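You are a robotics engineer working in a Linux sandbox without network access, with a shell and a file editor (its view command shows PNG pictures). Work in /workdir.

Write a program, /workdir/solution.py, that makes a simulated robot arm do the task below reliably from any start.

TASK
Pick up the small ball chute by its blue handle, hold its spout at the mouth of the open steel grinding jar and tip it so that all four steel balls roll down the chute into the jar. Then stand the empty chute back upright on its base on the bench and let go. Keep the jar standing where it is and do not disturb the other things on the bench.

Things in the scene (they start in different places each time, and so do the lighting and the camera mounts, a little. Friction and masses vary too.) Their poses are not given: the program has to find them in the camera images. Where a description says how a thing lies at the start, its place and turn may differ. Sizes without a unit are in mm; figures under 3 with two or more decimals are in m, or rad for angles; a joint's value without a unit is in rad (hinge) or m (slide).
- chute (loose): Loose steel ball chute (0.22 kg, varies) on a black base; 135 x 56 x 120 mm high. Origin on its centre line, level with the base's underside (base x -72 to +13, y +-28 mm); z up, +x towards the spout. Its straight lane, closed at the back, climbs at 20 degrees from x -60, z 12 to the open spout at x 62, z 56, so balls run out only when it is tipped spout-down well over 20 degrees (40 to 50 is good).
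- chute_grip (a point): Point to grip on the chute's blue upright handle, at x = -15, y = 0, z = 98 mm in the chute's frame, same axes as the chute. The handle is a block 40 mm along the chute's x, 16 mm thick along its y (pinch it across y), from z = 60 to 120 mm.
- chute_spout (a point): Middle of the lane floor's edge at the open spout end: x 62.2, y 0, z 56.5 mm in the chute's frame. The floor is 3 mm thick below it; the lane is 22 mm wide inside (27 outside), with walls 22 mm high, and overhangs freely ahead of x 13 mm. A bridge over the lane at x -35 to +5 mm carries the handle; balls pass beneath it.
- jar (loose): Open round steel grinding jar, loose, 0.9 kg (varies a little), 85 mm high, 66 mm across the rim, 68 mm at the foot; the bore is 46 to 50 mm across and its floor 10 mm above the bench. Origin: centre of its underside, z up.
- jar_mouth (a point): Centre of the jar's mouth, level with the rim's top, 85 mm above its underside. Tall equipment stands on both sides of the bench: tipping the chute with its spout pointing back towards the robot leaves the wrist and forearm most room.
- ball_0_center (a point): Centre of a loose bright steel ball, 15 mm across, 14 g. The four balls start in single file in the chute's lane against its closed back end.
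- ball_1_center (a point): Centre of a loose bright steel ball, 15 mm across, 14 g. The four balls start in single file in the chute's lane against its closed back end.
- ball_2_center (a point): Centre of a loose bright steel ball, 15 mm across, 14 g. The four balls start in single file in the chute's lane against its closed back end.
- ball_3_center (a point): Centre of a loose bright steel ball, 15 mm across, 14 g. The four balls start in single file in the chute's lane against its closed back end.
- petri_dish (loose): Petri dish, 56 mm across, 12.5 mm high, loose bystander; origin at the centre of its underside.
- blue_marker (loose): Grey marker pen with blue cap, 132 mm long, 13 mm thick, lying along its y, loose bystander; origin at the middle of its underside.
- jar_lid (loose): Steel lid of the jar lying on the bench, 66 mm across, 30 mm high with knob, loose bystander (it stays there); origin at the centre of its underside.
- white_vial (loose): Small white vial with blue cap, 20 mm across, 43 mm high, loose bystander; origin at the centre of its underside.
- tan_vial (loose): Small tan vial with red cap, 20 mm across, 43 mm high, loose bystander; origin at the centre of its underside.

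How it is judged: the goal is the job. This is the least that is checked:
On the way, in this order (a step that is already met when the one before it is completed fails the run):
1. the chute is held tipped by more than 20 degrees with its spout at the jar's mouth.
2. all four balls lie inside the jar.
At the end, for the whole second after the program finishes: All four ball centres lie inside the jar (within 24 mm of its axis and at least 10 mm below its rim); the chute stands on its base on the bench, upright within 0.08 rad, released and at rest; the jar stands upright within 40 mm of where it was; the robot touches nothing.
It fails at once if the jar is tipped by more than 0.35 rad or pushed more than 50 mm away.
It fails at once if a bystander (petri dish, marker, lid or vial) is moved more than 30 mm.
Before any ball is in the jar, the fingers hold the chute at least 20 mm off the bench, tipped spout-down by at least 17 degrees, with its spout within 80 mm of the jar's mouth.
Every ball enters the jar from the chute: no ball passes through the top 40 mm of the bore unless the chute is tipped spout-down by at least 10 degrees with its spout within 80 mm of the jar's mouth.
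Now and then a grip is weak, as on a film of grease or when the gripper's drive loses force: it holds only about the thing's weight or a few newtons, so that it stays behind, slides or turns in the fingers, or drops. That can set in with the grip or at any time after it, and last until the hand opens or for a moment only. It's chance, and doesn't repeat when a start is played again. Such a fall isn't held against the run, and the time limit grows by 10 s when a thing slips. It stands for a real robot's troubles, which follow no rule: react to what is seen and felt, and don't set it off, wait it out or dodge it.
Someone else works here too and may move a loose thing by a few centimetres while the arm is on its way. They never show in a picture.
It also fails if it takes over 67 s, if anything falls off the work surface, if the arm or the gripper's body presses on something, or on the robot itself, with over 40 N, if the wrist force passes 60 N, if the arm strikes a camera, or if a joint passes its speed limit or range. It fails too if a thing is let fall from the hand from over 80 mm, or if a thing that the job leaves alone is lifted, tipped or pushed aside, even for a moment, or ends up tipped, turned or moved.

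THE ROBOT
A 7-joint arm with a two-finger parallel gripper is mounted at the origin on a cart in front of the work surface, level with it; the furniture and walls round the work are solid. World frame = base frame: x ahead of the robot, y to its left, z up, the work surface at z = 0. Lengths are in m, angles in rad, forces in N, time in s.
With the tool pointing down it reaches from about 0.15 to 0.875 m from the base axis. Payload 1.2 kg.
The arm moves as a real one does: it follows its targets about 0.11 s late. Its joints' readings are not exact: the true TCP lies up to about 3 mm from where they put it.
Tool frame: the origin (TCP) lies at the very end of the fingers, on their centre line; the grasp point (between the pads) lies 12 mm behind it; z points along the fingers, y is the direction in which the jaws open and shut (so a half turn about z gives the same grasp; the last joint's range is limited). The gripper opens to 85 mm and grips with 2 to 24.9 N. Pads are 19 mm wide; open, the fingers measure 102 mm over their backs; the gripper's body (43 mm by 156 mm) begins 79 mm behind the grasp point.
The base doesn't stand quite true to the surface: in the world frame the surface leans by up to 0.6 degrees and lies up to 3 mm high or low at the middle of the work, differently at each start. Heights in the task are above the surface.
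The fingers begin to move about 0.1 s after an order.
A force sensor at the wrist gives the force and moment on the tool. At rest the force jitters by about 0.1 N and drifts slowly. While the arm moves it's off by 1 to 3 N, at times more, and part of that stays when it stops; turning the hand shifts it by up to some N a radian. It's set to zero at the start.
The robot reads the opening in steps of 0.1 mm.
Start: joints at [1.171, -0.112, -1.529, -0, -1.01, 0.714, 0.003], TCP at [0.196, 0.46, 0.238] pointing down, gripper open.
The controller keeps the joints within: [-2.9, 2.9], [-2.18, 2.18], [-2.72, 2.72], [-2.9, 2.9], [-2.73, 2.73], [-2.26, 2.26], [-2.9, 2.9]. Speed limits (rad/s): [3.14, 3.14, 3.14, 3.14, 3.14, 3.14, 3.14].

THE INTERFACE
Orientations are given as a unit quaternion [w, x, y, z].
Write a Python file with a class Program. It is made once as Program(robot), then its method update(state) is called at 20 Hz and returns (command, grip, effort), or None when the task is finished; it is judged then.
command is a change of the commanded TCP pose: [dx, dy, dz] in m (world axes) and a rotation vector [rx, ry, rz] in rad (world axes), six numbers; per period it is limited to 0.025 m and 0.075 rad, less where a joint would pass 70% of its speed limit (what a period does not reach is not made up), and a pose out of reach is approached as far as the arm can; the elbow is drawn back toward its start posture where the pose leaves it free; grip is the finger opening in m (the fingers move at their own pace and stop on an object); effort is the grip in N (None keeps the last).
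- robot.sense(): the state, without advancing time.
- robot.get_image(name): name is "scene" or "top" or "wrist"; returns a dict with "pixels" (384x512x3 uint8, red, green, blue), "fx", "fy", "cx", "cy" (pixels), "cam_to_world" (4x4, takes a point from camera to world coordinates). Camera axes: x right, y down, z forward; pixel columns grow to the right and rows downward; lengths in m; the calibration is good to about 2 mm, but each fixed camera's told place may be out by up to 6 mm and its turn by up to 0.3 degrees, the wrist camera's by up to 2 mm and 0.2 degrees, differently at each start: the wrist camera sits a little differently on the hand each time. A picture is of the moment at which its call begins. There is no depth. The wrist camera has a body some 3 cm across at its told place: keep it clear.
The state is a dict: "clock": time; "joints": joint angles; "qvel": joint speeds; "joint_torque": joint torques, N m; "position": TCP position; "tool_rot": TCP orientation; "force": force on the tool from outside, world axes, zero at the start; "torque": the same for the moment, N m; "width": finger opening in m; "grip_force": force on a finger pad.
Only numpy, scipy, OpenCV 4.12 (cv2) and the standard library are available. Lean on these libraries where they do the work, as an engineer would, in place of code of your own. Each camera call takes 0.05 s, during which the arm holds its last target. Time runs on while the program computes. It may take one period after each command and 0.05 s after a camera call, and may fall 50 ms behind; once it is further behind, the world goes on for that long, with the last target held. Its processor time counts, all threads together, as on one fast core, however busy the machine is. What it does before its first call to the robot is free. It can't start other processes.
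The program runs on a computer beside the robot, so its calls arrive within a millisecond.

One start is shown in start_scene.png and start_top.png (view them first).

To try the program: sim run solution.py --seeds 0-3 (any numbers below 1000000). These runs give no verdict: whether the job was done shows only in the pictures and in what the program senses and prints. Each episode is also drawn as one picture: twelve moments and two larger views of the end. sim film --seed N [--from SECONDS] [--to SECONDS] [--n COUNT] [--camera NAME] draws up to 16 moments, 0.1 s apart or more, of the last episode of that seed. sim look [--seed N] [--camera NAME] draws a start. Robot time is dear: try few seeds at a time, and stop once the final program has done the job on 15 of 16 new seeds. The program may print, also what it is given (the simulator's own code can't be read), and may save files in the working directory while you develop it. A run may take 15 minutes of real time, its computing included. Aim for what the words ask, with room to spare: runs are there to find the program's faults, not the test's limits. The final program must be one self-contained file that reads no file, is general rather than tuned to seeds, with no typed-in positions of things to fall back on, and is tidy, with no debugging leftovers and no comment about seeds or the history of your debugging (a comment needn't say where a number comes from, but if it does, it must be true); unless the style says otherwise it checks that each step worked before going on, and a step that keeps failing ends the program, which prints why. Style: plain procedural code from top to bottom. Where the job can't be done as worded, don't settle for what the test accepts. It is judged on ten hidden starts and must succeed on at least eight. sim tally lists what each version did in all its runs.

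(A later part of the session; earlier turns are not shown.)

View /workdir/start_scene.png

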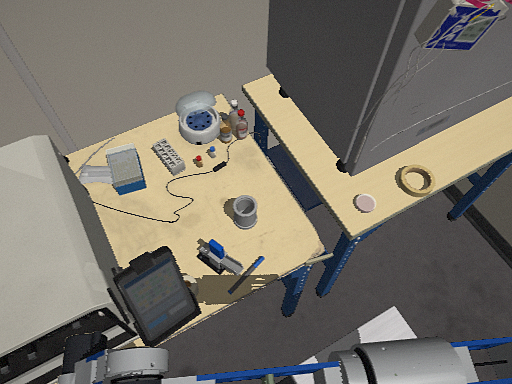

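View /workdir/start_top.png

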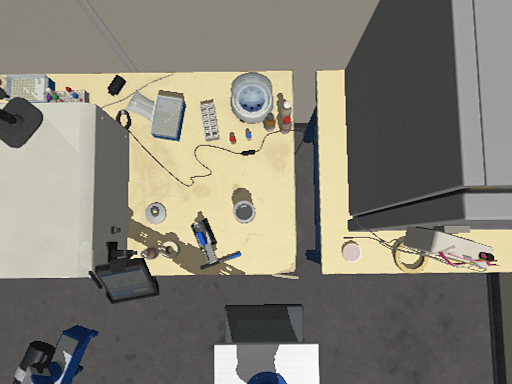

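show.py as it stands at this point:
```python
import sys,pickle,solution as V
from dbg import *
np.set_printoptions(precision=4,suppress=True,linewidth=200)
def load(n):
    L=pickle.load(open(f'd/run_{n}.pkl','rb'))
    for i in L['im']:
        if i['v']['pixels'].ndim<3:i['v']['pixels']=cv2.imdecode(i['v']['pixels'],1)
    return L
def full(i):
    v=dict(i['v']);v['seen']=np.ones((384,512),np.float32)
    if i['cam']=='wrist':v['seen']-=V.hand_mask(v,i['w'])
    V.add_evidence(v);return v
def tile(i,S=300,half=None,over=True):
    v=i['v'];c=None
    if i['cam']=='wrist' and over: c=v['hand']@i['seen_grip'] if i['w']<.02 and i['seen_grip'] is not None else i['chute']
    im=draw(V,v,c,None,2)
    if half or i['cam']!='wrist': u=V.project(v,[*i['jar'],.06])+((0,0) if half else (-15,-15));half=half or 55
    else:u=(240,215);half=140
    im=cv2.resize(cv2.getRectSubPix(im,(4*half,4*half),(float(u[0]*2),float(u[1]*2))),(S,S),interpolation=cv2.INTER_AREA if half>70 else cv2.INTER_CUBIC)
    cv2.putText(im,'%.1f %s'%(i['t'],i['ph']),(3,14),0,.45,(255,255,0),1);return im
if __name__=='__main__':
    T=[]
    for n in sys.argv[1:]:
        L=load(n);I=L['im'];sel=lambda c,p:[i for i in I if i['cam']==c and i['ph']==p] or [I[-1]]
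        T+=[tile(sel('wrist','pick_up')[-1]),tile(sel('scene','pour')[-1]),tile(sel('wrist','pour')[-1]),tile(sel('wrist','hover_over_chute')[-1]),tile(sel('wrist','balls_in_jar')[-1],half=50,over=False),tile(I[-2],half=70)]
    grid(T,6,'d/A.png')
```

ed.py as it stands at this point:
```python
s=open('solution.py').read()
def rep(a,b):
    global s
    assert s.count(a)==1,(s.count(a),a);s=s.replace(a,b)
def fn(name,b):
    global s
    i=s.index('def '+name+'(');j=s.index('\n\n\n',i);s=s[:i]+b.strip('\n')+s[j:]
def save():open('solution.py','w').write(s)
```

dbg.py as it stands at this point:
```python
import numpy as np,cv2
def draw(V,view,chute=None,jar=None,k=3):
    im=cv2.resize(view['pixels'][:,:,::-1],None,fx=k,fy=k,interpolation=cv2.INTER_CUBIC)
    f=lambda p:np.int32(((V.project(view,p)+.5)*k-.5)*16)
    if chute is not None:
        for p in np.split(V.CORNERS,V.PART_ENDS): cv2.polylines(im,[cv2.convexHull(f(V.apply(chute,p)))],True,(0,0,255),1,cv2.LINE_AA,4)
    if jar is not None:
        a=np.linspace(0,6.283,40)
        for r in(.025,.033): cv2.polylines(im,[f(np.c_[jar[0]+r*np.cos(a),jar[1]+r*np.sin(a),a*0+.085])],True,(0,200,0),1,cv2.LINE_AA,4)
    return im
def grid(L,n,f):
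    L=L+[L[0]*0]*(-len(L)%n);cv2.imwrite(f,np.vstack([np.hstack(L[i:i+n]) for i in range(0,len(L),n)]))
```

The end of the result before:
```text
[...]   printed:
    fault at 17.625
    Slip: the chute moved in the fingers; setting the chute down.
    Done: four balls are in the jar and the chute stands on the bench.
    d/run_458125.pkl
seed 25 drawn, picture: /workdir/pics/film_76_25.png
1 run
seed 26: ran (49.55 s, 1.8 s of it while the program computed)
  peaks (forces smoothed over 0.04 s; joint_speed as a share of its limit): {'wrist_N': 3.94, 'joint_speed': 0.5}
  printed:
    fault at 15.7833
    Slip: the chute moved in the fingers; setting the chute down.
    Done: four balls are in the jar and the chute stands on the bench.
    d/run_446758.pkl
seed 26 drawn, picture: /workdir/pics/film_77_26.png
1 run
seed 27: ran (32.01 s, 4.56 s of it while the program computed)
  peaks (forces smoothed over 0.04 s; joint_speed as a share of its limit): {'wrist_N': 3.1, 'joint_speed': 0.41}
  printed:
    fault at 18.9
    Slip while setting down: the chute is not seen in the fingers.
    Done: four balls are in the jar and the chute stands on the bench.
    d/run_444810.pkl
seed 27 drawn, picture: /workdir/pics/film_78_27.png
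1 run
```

```bash
cd /workdir; rm d/A.png; python3 -c "
from show import *
L=load(440080);print('\n'.join(e for e in L['ev'] if 'jar' in e))
T=[tile(i,half=70) for i in L['im'] if i['cam']=='scene'][:12]
T+=[T[0]*0]*(12-len(T))
for n in 473799,440080,460305,458125,446758,444810:
  I=load(n)['im'];T+=[tile(I[-3],half=60,over=False),tile(I[-2],half=85)]
grid(T,6,'d/A.png')"
```

View /workdir/d/A.png

```text
0.00 find_jar [0.434 0.046] 0.658
2.32 > measure_jar
3.62 jar_near [0.429 0.045] 0.658
3.62 jar_near [0.429 0.038] 0.733
8.89 jar_near [0.403 0.064] 0.326
9.54 jar_near [0.428 0.038] 0.427
10.24 jar_near [0.428 0.037] 0.594
10.89 jar_near [0.428 0.038] 0.7
11.59 jar_near [0.428 0.038] 0.704
12.24 jar_near [0.428 0.038] 0.64
12.74 jar_near [0.423 0.043] 0.578
12.84 jar_near [0.423 0.043] 0.586
13.49 jar_near [0.427 0.038] 0.568
13.59 jar_near [0.421 0.043] 0.471
14.24 jar_near [0.428 0.038] 0.711
14.79 jar_near [0.427 0.038] 0.587
25.09 > balls_in_jar
27.00 jar_near [0.429 0.044] 0.644
Traceback (most recent call last):
  File "<string>", line 4, in <module>
    T=[tile(i,half=70) for i in L['im'] if i['cam']=='scene'][:12]
       ~~~~^^^^^^^^^^^
  File "/workdir/show.py", line 17, in tile
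    if half or i['cam']!='wrist': u=V.project(v,[*i['jar'],.06])+((0,0) if half else (-15,-15));half=half or 55
                                                ^^^^^^^^^^^^^^^
TypeError: Value after * must be an iterable, not NoneType
```

```text
The path /workdir/d/A.png does not exist. Please provide a valid path.
```

```bash
cd /workdir; python3 -c "
from show import *
import glob
L=load(440080)
T=[tile(i,half=45) for i in L['im'] if i['cam']=='scene' and 12<i['t']<14.5][:6]
for n in 473799,440080,460305,458125,446758,444810:
  I=load(n)['im'];T+=[tile(I[-3],half=60,over=False),tile(I[-2],half=85)]
grid(T,6,'d/A.png')
for f in glob.glob('d/run_*'):
  I=[i for i in load(f[6:-4])['im'] if i['cam']=='scene'];p=V.jar_near(I[0]['v'],I[1]['jar'])[0]
  for i in I[1:-1]:
    S=V.rim_scores(i['v'],p,.07,.001);q,s=V.peak(S,p,.07,.001)
    if np.linalg.norm(q-p)>.0025:print(f,i['ph'],i['t'],q-p,round(s,2),S[68:73,68:73].max())
"
```

View /workdir/d/A.png

```text
d/run_437209.pkl pour 10.2667 [-0.037  0.029] 0.37 -0.12510817
d/run_437209.pkl pour 10.9167 [-0.07  -0.065] 0.41 0.028925505
d/run_437209.pkl pour 11.6167 [-0.039  0.032] 0.42 0.35440874
d/run_459533.pkl pour 9.6917 [ 0.05 -0.04] 0.33 0.13535094
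d/run_459533.pkl pour 10.3417 [-0.03   0.023] 0.45 0.3617889
d/run_446758.pkl pour 10.6833 [0.02  0.004] 0.38 0.12783268
d/run_446758.pkl pour 11.3333 [-0.037  0.024] 0.39 -0.0004900843
d/run_472019.pkl pour 8.925 [-0.032  0.023] 0.49 0.3343079
d/run_473799.pkl pour 8.975 [ 0.025 -0.052] 0.37 0.316862
d/run_473799.pkl pour 9.625 [0.009 0.006] 0.39 0.24120535
d/run_473799.pkl pour 10.325 [-0.044  0.014] 0.4 0.37557578
d/run_442198.pkl pour 9.1 [-0.011 -0.002] 0.38 0.2950625
d/run_442198.pkl pour 9.75 [ 0.042 -0.019] 0.38 -0.18016145
d/run_435279.pkl pour 9.1583 [-0.032 -0.023] 0.3 0.16344592
d/run_435279.pkl pour 9.8083 [ 0.031 -0.048] 0.33 0.16951442
d/run_437465.pkl pour 11.575 [ 0.067 -0.008] 0.38 0.02325796
d/run_445702.pkl pour 8.7 [-0.032  0.019] 0.49 0.36886698
d/run_440080.pkl pour 8.8917 [-0.024  0.027] 0.32 0.039748512
d/run_440080.pkl pour 12.7417 [-0.005  0.005] 0.58 0.56379205
d/run_440080.pkl pour 12.8417 [-0.005  0.005] 0.58 0.5704937
d/run_440080.pkl pour 13.5917 [-0.007  0.005] 0.47 0.4651822
d/run_459819.pkl pour 8.975 [0.031 0.057] 0.31 0.26798132
d/run_459819.pkl pour 9.625 [-0.009 -0.009] 0.36 0.25278354
```

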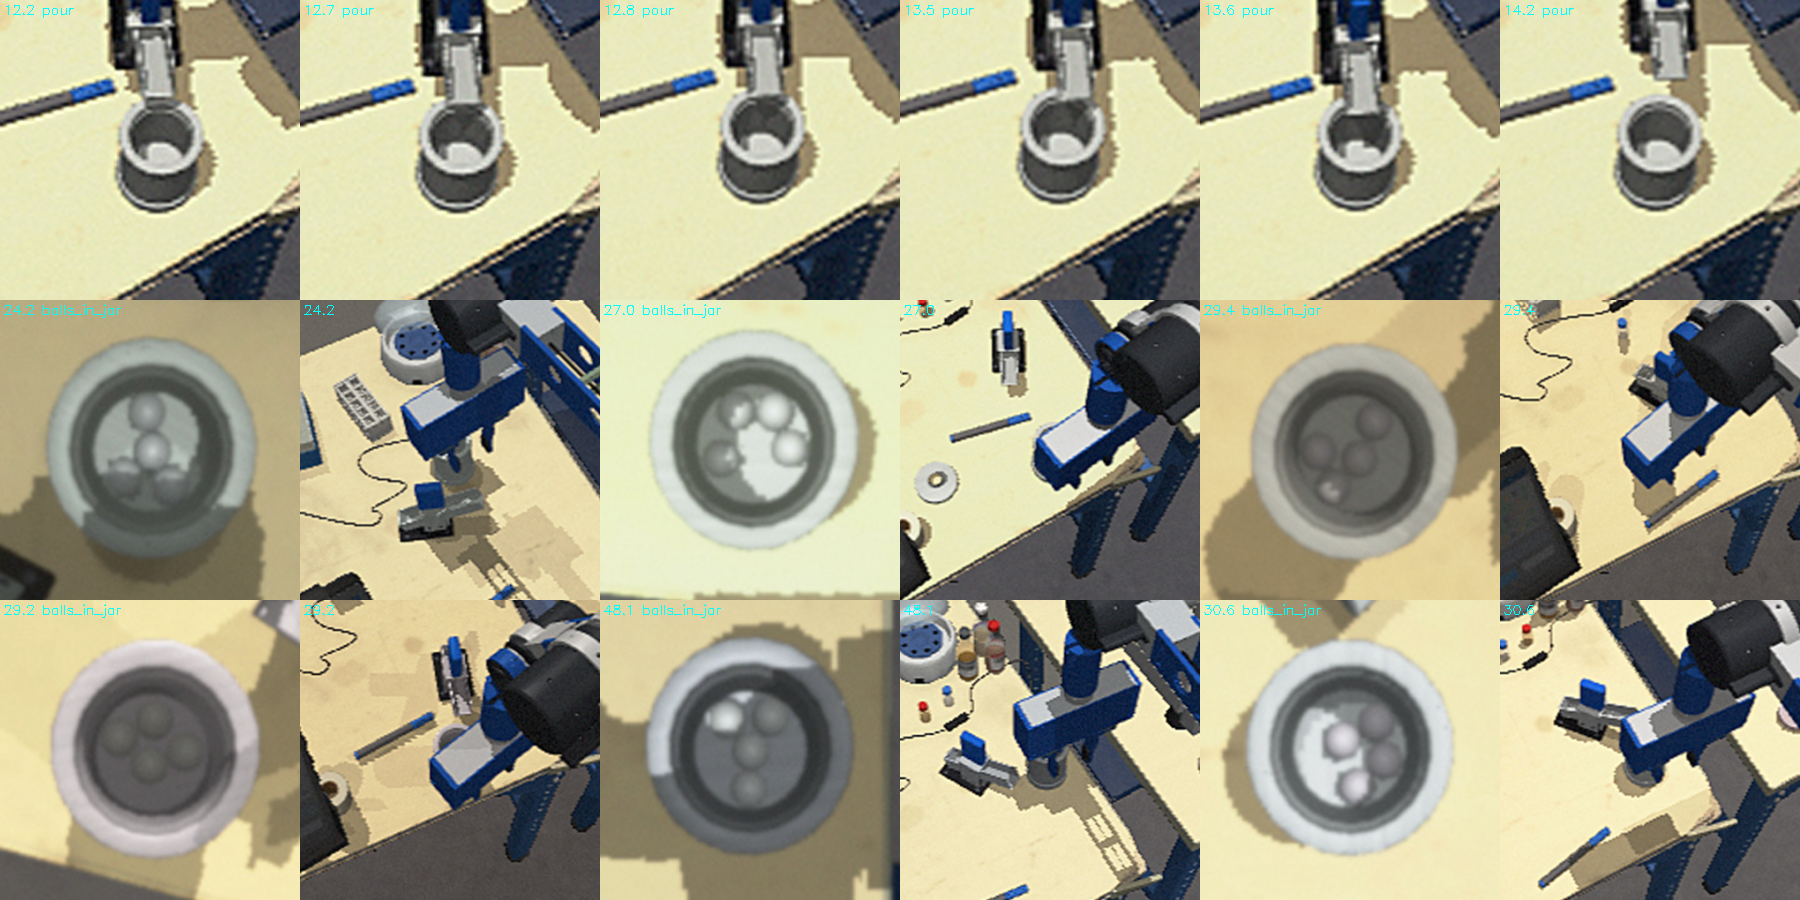

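```bash
cd /workdir; python3 - <<'E'
from ed import *
fn('check_jar','''
def check_jar(job, least_fit):
    """Raise JarMoved, with job.jar brought up to date, if the scene camera clearly sees it elsewhere."""
    view = look(job, "scene")
    expected = job.jar + job.scene_error
    place, fit = jar_near(view, expected)
    fit_unmoved = rim_scores(view, expected, 0.002, 0.001).max()
    if fit > max(least_fit, fit_unmoved + 0.15) and np.linalg.norm(place - expected) > 0.009:
        job.jar = place - job.scene_error
        raise JarMoved
''')
save()
E
sim run solution.py --seeds 1000-1007
```

```text
seed 1000: ran (22.83 s, 0.63 s of it while the program computed)
  peaks (forces smoothed over 0.04 s; joint_speed as a share of its limit): {'wrist_N': 4.23, 'joint_speed': 0.31}
  printed:
    Done: four balls are in the jar and the chute stands on the bench.
seed 1001: ran (26.0 s, 0.6 s of it while the program computed)
  peaks (forces smoothed over 0.04 s; joint_speed as a share of its limit): {'wrist_N': 4.07, 'joint_speed': 0.42}
  printed:
    Done: four balls are in the jar and the chute stands on the bench.
seed 1002: ran (23.97 s, 0.82 s of it while the program computed)
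  peaks (forces smoothed over 0.04 s; joint_speed as a share of its limit): {'wrist_N': 4.43, 'joint_speed': 0.32}
  printed:
    Done: four balls are in the jar and the chute stands on the bench.
seed 1003: ran (25.7 s, 0.8 s of it while the program computed)
  peaks (forces smoothed over 0.04 s; joint_speed as a share of its limit): {'wrist_N': 3.68, 'joint_speed': 0.49}
  printed:
    Done: four balls are in the jar and the chute stands on the bench.
seed 1004: ran (23.97 s, 0.68 s of it while the program computed)
  peaks (forces smoothed over 0.04 s; joint_speed as a share of its limit): {'wrist_N': 4.28, 'joint_speed': 0.31}
  printed:
    Done: four balls are in the jar and the chute stands on the bench.
seed 1005: ran (25.77 s, 0.72 s of it while the program computed)
  peaks (forces smoothed over 0.04 s; joint_speed as a share of its limit): {'wrist_N': 3.6, 'joint_speed': 0.34}
  printed:
    Done: four balls are in the jar and the chute stands on the bench.
seed 1006: ran (26.27 s, 0.57 s of it while the program computed)
  peaks (forces smoothed over 0.04 s; joint_speed as a share of its limit): {'wrist_N': 3.96, 'joint_speed': 0.48}
  printed:
    Done: four balls are in the jar and the chute stands on the bench.
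seed 1007: ran (25.09 s, 0.64 s of it while the program computed)
  peaks (forces smoothed over 0.04 s; joint_speed as a share of its limit): {'wrist_N': 3.95, 'joint_speed': 0.34}
  printed:
    Done: four balls are in the jar and the chute stands on the bench.
seed 1000 drawn, picture: /workdir/pics/film_86_1000.png
seed 1001 drawn, picture: /workdir/pics/film_86_1001.png
seed 1002 drawn, picture: /workdir/pics/film_86_1002.png
seed 1003 drawn, picture: /workdir/pics/film_86_1003.png
seed 1004 drawn, picture: /workdir/pics/film_86_1004.png
seed 1005 drawn, picture: /workdir/pics/film_86_1005.png
seed 1006 drawn, picture: /workdir/pics/film_86_1006.png
seed 1007 drawn, picture: /workdir/pics/film_86_1007.png
8 run
```

```bash
cd /workdir; sim run solution.py --seeds 1008-1015 | grep -v drawn
```

View /workdir/pics/film_86_1001.png

```text
seed 1008: ran (27.27 s, 0.62 s of it while the program computed)
  peaks (forces smoothed over 0.04 s; joint_speed as a share of its limit): {'wrist_N': 3.24, 'joint_speed': 0.49}
  printed:
    Done: four balls are in the jar and the chute stands on the bench.
seed 1009: ran (26.51 s, 1.01 s of it while the program computed)
  peaks (forces smoothed over 0.04 s; joint_speed as a share of its limit): {'wrist_N': 3.7, 'joint_speed': 0.31}
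  printed:
    Done: four balls are in the jar and the chute stands on the bench.
seed 1010: ran (25.62 s, 0.92 s of it while the program computed)
  peaks (forces smoothed over 0.04 s; joint_speed as a share of its limit): {'wrist_N': 4.08, 'joint_speed': 0.32}
  printed:
    Done: four balls are in the jar and the chute stands on the bench.
seed 1011: ran (27.05 s, 0.8 s of it while the program computed)
  peaks (forces smoothed over 0.04 s; joint_speed as a share of its limit): {'wrist_N': 3.47, 'joint_speed': 0.34}
  printed:
    Done: four balls are in the jar and the chute stands on the bench.
seed 1012: ran (25.31 s, 0.51 s of it while the program computed)
  peaks (forces smoothed over 0.04 s; joint_speed as a share of its limit): {'wrist_N': 4.17, 'joint_speed': 0.31}
  printed:
    Done: four balls are in the jar and the chute stands on the bench.
seed 1013: ran (29.52 s, 0.82 s of it while the program computed)
  peaks (forces smoothed over 0.04 s; joint_speed as a share of its limit): {'wrist_N': 3.51, 'joint_speed': 0.48}
  printed:
    Done: four balls are in the jar and the chute stands on the bench.
seed 1014: ran (33.55 s, 0.95 s of it while the program computed)
  peaks (forces smoothed over 0.04 s; joint_speed as a share of its limit): {'wrist_N': 3.83, 'joint_speed': 0.38}
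  printed:
    Gripping again: the grip is weak.
    Done: four balls are in the jar and the chute stands on the bench.
seed 1015: ran (25.51 s, 0.61 s of it while the program computed)
  peaks (forces smoothed over 0.04 s; joint_speed as a share of its limit): {'wrist_N': 4.32, 'joint_speed': 0.48}
  printed:
    Done: four balls are in the jar and the chute stands on the bench.
8 run
```

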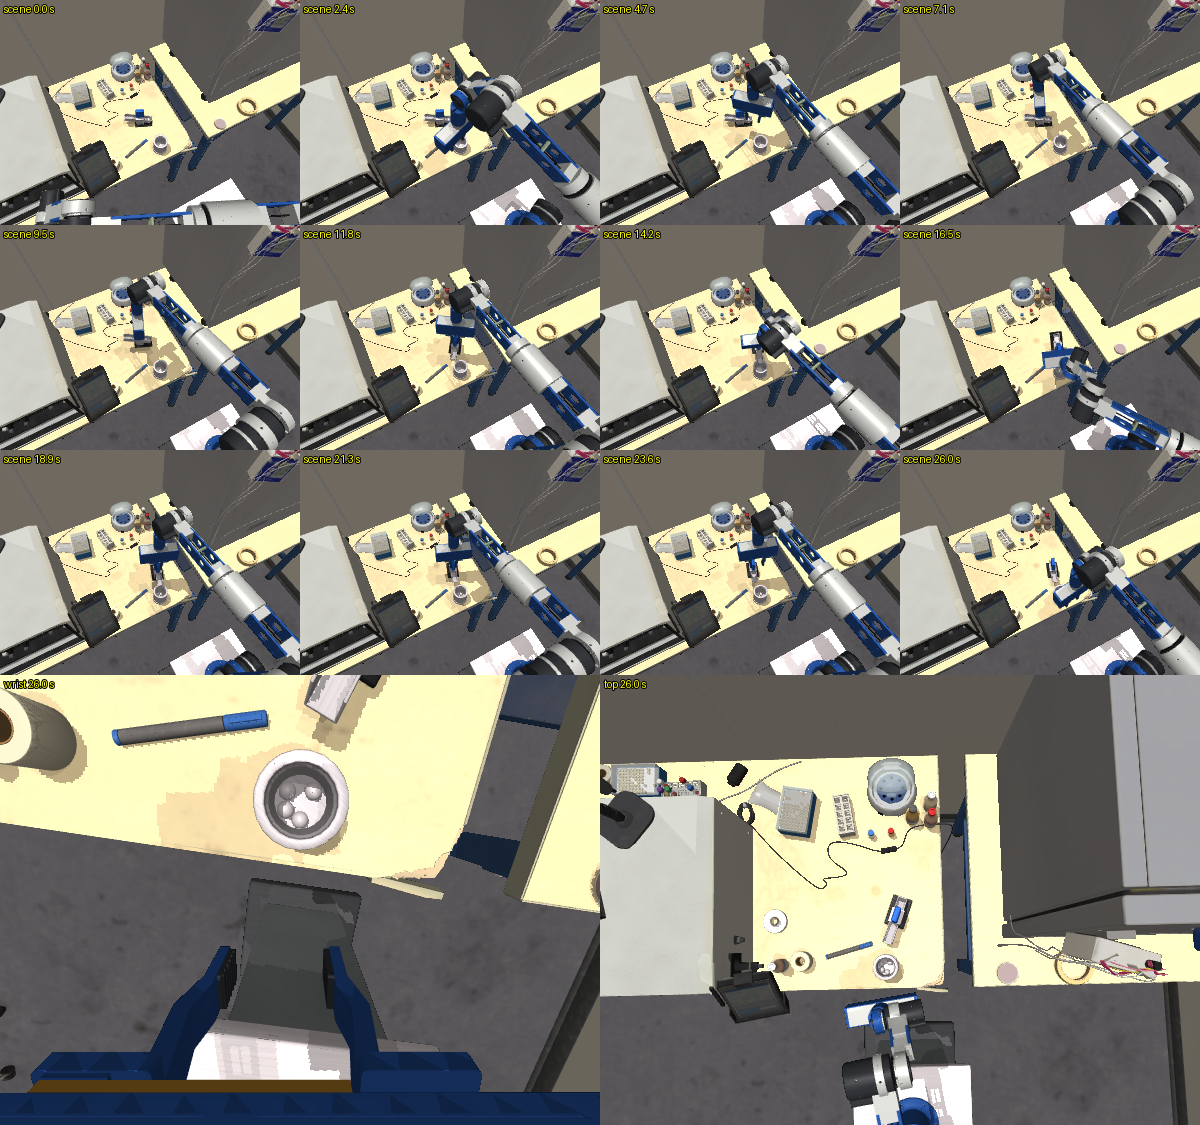

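```bash
cd /workdir; python3 -c "
from dbg import *
import glob
T=[]
for s in range(1000,1016):
  I=cv2.imread(glob.glob('pics/film_*_%d.png'%s)[0]);r=lambda a:cv2.resize(a,(215,215),interpolation=cv2.INTER_CUBIC)
  T.append(np.hstack([r(I[60:185,80:205]),r(I[510:635,980:1105]),r(I[745:855,246:356])]))
grid(T,3,'d/A.png')"; sim tally | tail -8; grep -nE "seed|open\(|pickle|debug" solution.py; wc -l solution.py
```

View /workdir/d/A.png

```text
version 15, dev.py: 1 runs, on seeds 22; peak wrist force 4 N, highest fall 48 mm, largest shift of a thing to be left alone 0 mm
version 16, dev.py: 1 runs, on seeds 23; peak wrist force 4 N, highest fall 55 mm, largest shift of a thing to be left alone 0 mm
version 17, dev.py: 4 runs, on seeds 13,37-38,44; peak wrist force 4 N, highest fall 53 mm, largest shift of a thing to be left alone 0 mm
version 18, dev.py: 1 runs, on seeds 24; peak wrist force 4 N, highest fall 51 mm, largest shift of a thing to be left alone 0 mm
version 19, dev.py: 1 runs, on seeds 25; peak wrist force 4 N, highest fall 53 mm, largest shift of a thing to be left alone 0 mm
version 20, dev.py: 1 runs, on seeds 26; peak wrist force 4 N, highest fall 50 mm, largest shift of a thing to be left alone 0 mm
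version 21, dev.py: 1 runs, on seeds 27; peak wrist force 3 N, highest fall 49 mm, largest shift of a thing to be left alone 0 mm
version 22, solution.py as it stands: 16 runs, on seeds 1000-1015; peak wrist force 4 N, highest fall 55 mm, largest shift of a thing to be left alone 0 mm
876 solution.py
```

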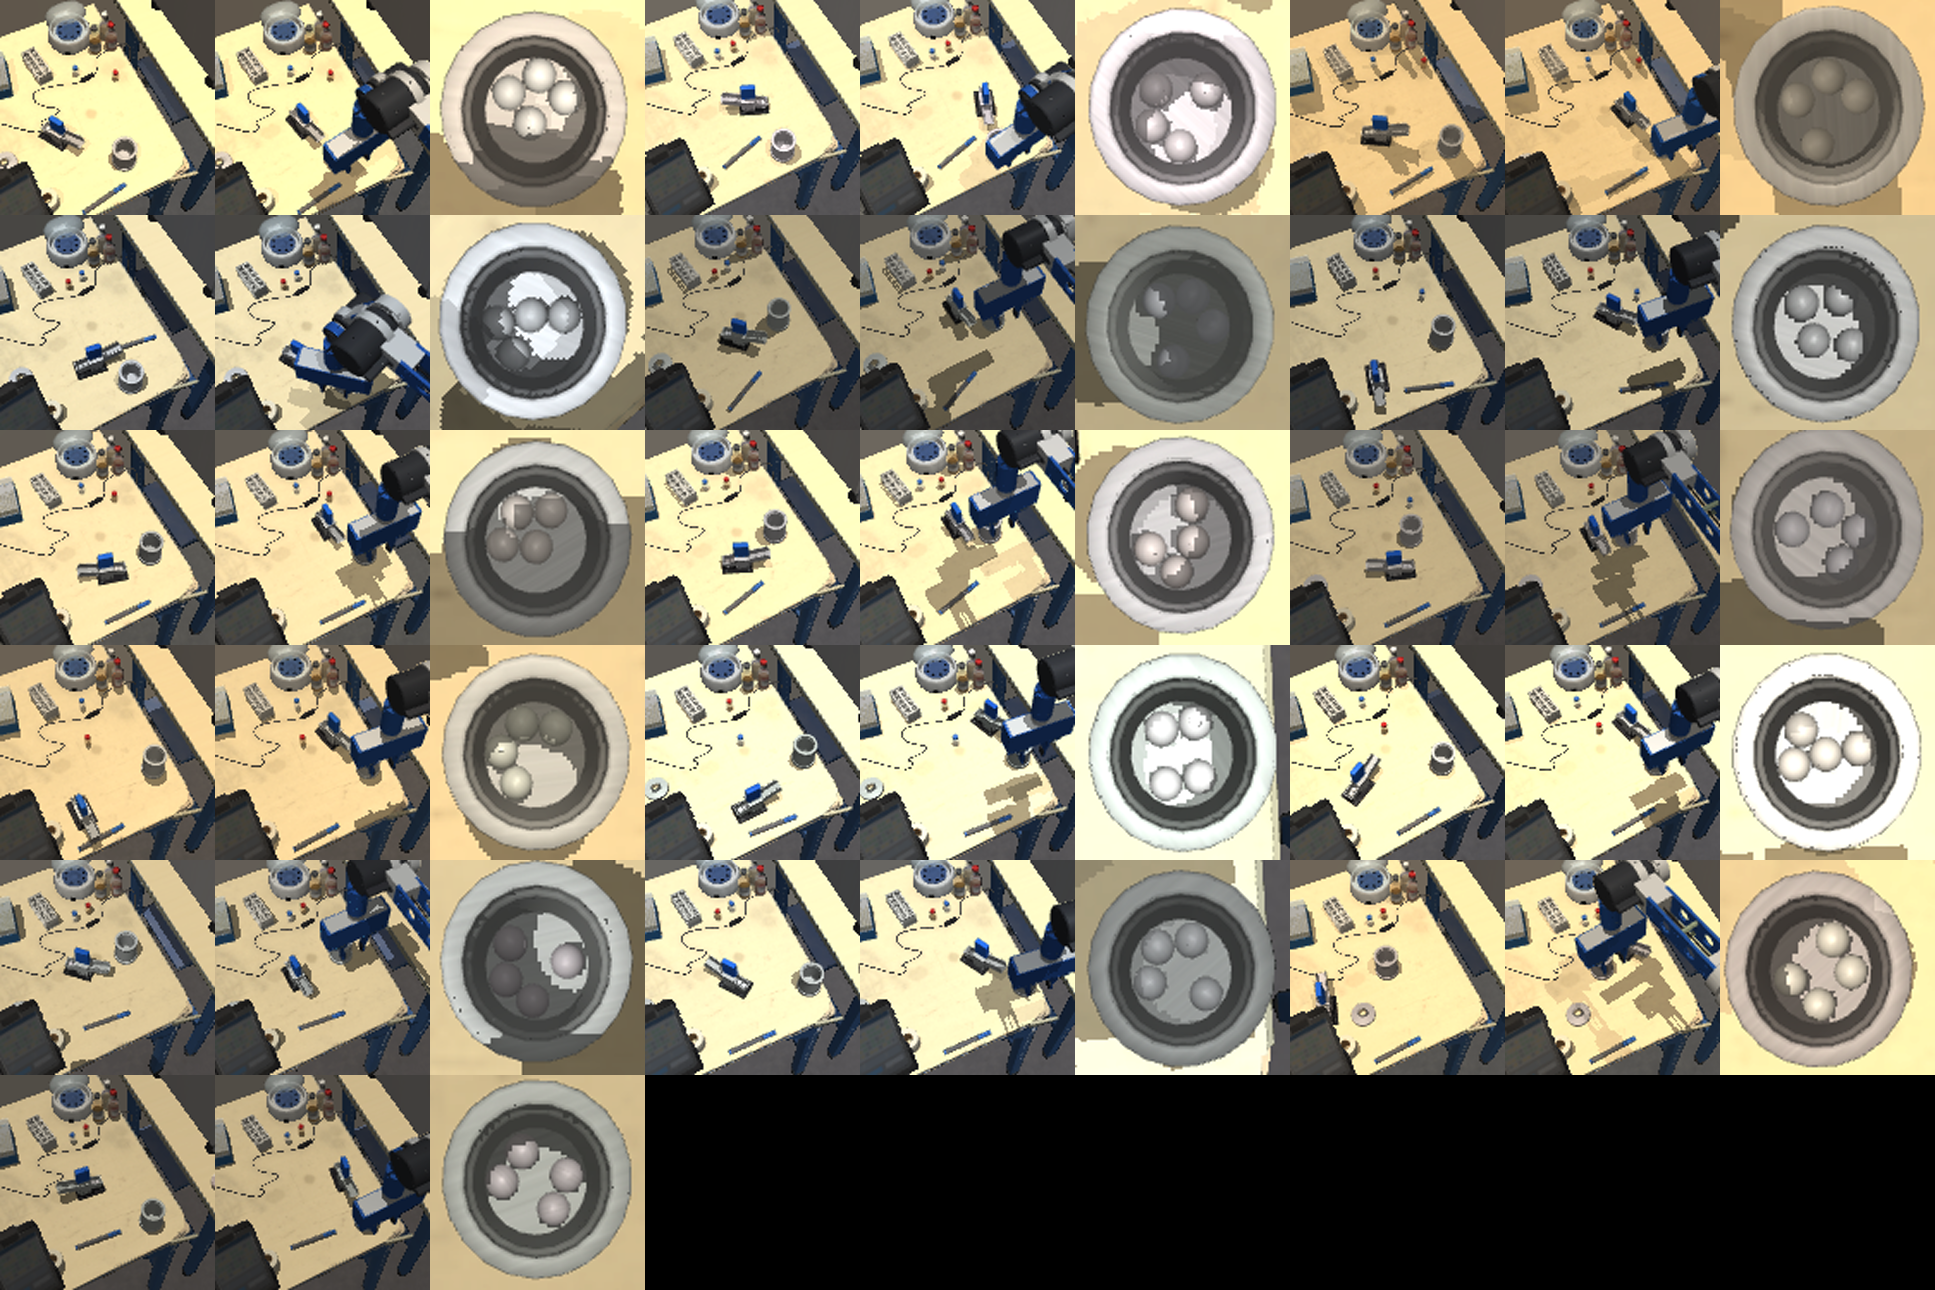

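```bash
cd /workdir; sim tally | head -15 | cut -c1-190; python3 -c "
from show import *
for n in 473799,472019,440080,460305,455332:
  S=load(n)['st'];k=[i for i,s in enumerate(S) if s['ph']=='release'][0];s=S[k];print(n,'base z at release',(V.hand_pose(s)@s['grip'])[2,3].round(4),'Fz',S[k-12]['force'][2].round(1),'->',s['force'][2].round(1))"
sim film --seed 1003 --from 17 --to 22 --n 4; sim film --seed 1014 --from 27 --to 30.5 --n 4; python3 -c "
import cv2,glob,numpy as np
cv2.imwrite('d/A.png',np.hstack([cv2.imread(glob.glob('pics/part_*_%d.png'%s)[0]) for s in(1003,1014)]))"
```

View /workdir/d/A.png

```text
versions 1-10: 60 runs
version 11, dev.py: 1 runs, on seeds 8; peak wrist force 3 N, highest fall 43 mm, largest shift of a thing to be left alone 1 mm
version 12, dev.py: 5 runs, on seeds 11,14-17; peak wrist force 4 N, highest fall 58 mm, largest shift of a thing to be left alone 0 mm
version 13, dev.py: 1 runs, on seeds 20; peak wrist force 4 N, highest fall 48 mm, largest shift of a thing to be left alone 0 mm
version 14, dev.py: 1 runs, on seeds 21; peak wrist force 3 N, highest fall 50 mm, largest shift of a thing to be left alone 0 mm
version 15, dev.py: 1 runs, on seeds 22; peak wrist force 4 N, highest fall 48 mm, largest shift of a thing to be left alone 0 mm
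version 16, dev.py: 1 runs, on seeds 23; peak wrist force 4 N, highest fall 55 mm, largest shift of a thing to be left alone 0 mm
version 17, dev.py: 4 runs, on seeds 13,37-38,44; peak wrist force 4 N, highest fall 53 mm, largest shift of a thing to be left alone 0 mm
version 18, dev.py: 1 runs, on seeds 24; peak wrist force 4 N, highest fall 51 mm, largest shift of a thing to be left alone 0 mm
version 19, dev.py: 1 runs, on seeds 25; peak wrist force 4 N, highest fall 53 mm, largest shift of a thing to be left alone 0 mm
version 20, dev.py: 1 runs, on seeds 26; peak wrist force 4 N, highest fall 50 mm, largest shift of a thing to be left alone 0 mm
version 21, dev.py: 1 runs, on seeds 27; peak wrist force 3 N, highest fall 49 mm, largest shift of a thing to be left alone 0 mm
version 22, solution.py as it stands: 16 runs, on seeds 1000-1015; peak wrist force 4 N, highest fall 55 mm, largest shift of a thing to be left alone 0 mm
473799 base z at release 0.0011 Fz -2.4 -> -0.1
472019 base z at release 0.0007 Fz -2.3 -> 2.4
440080 base z at release 0.0031 Fz -2.1 -> 3.0
460305 base z at release 0.0004 Fz -1.9 -> 2.2
455332 base z at release 0.001 Fz -2.3 -> 0.8
picture: /workdir/pics/part_3_1003.png
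picture: /workdir/pics/part_4_1014.png
```

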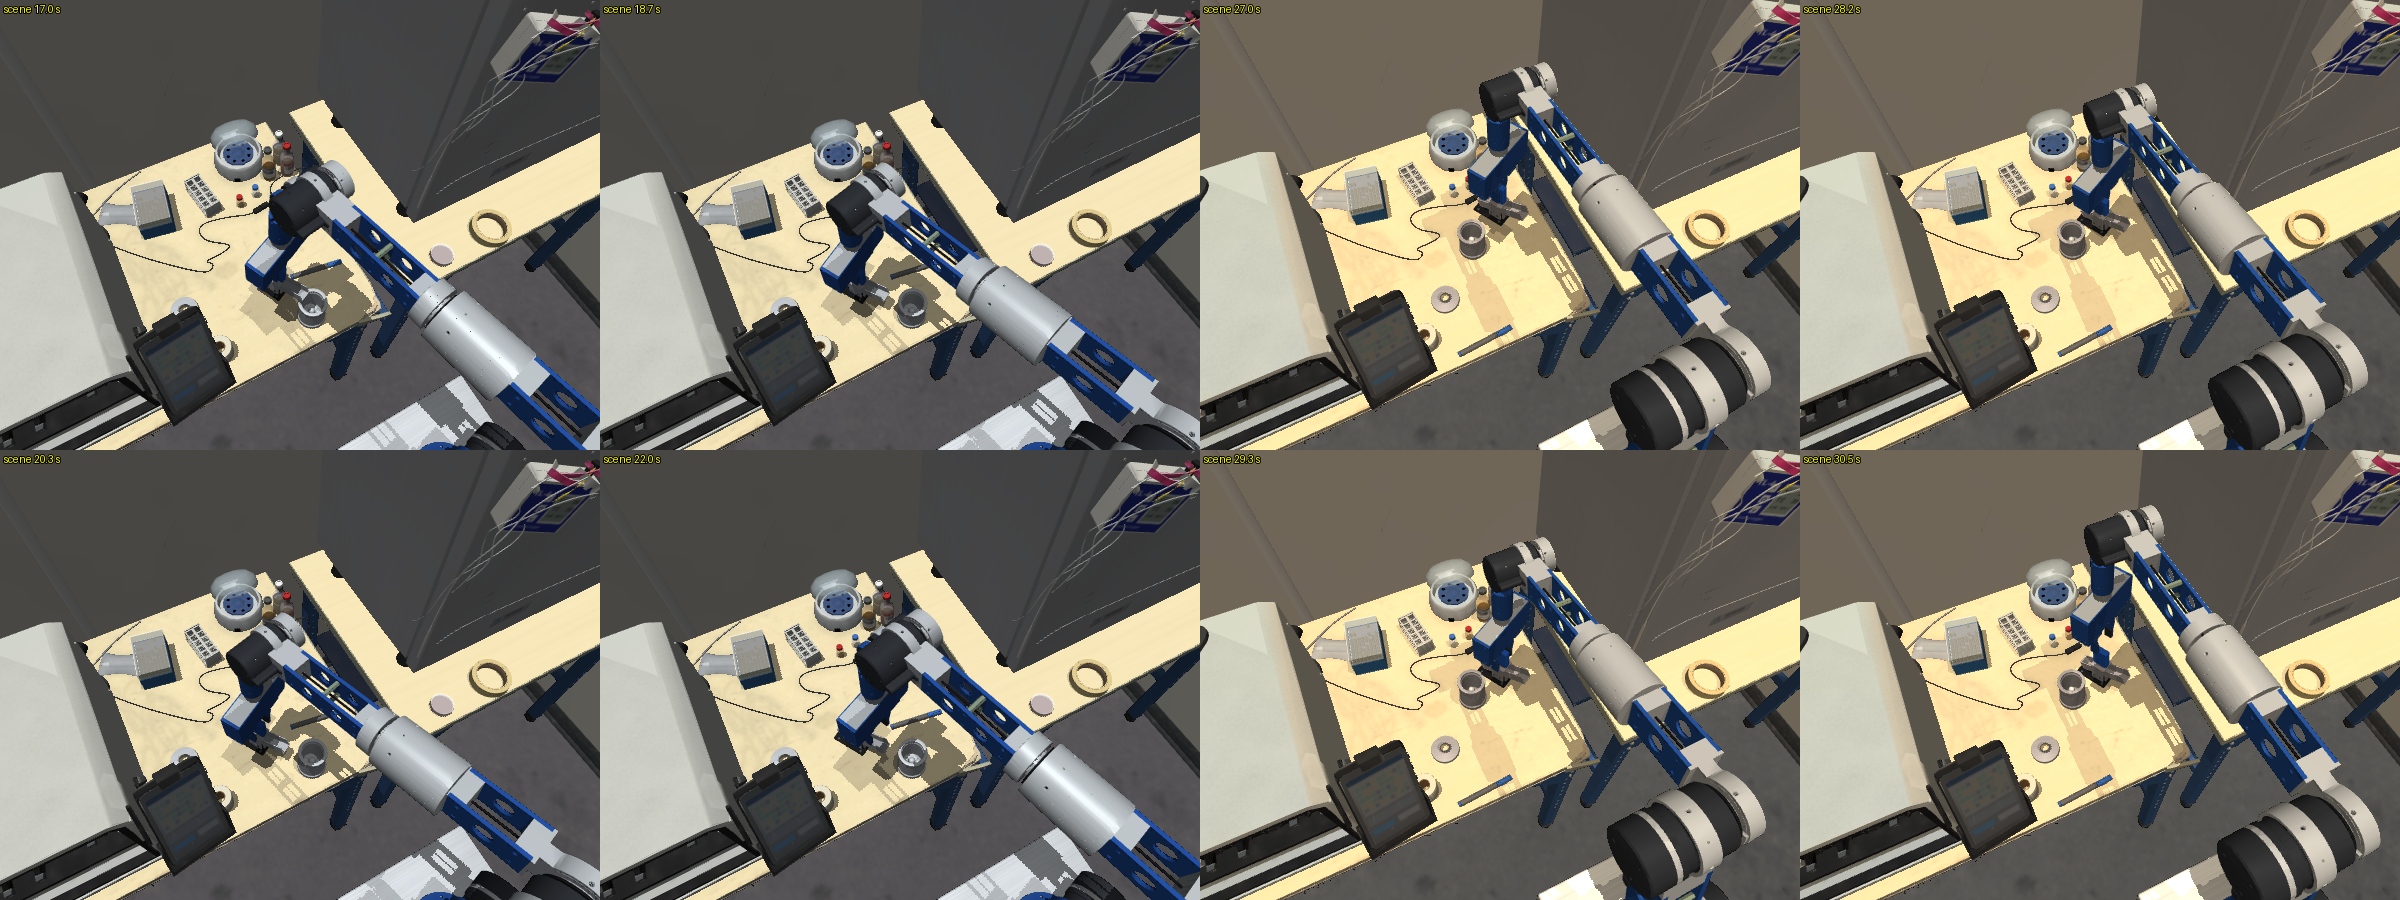

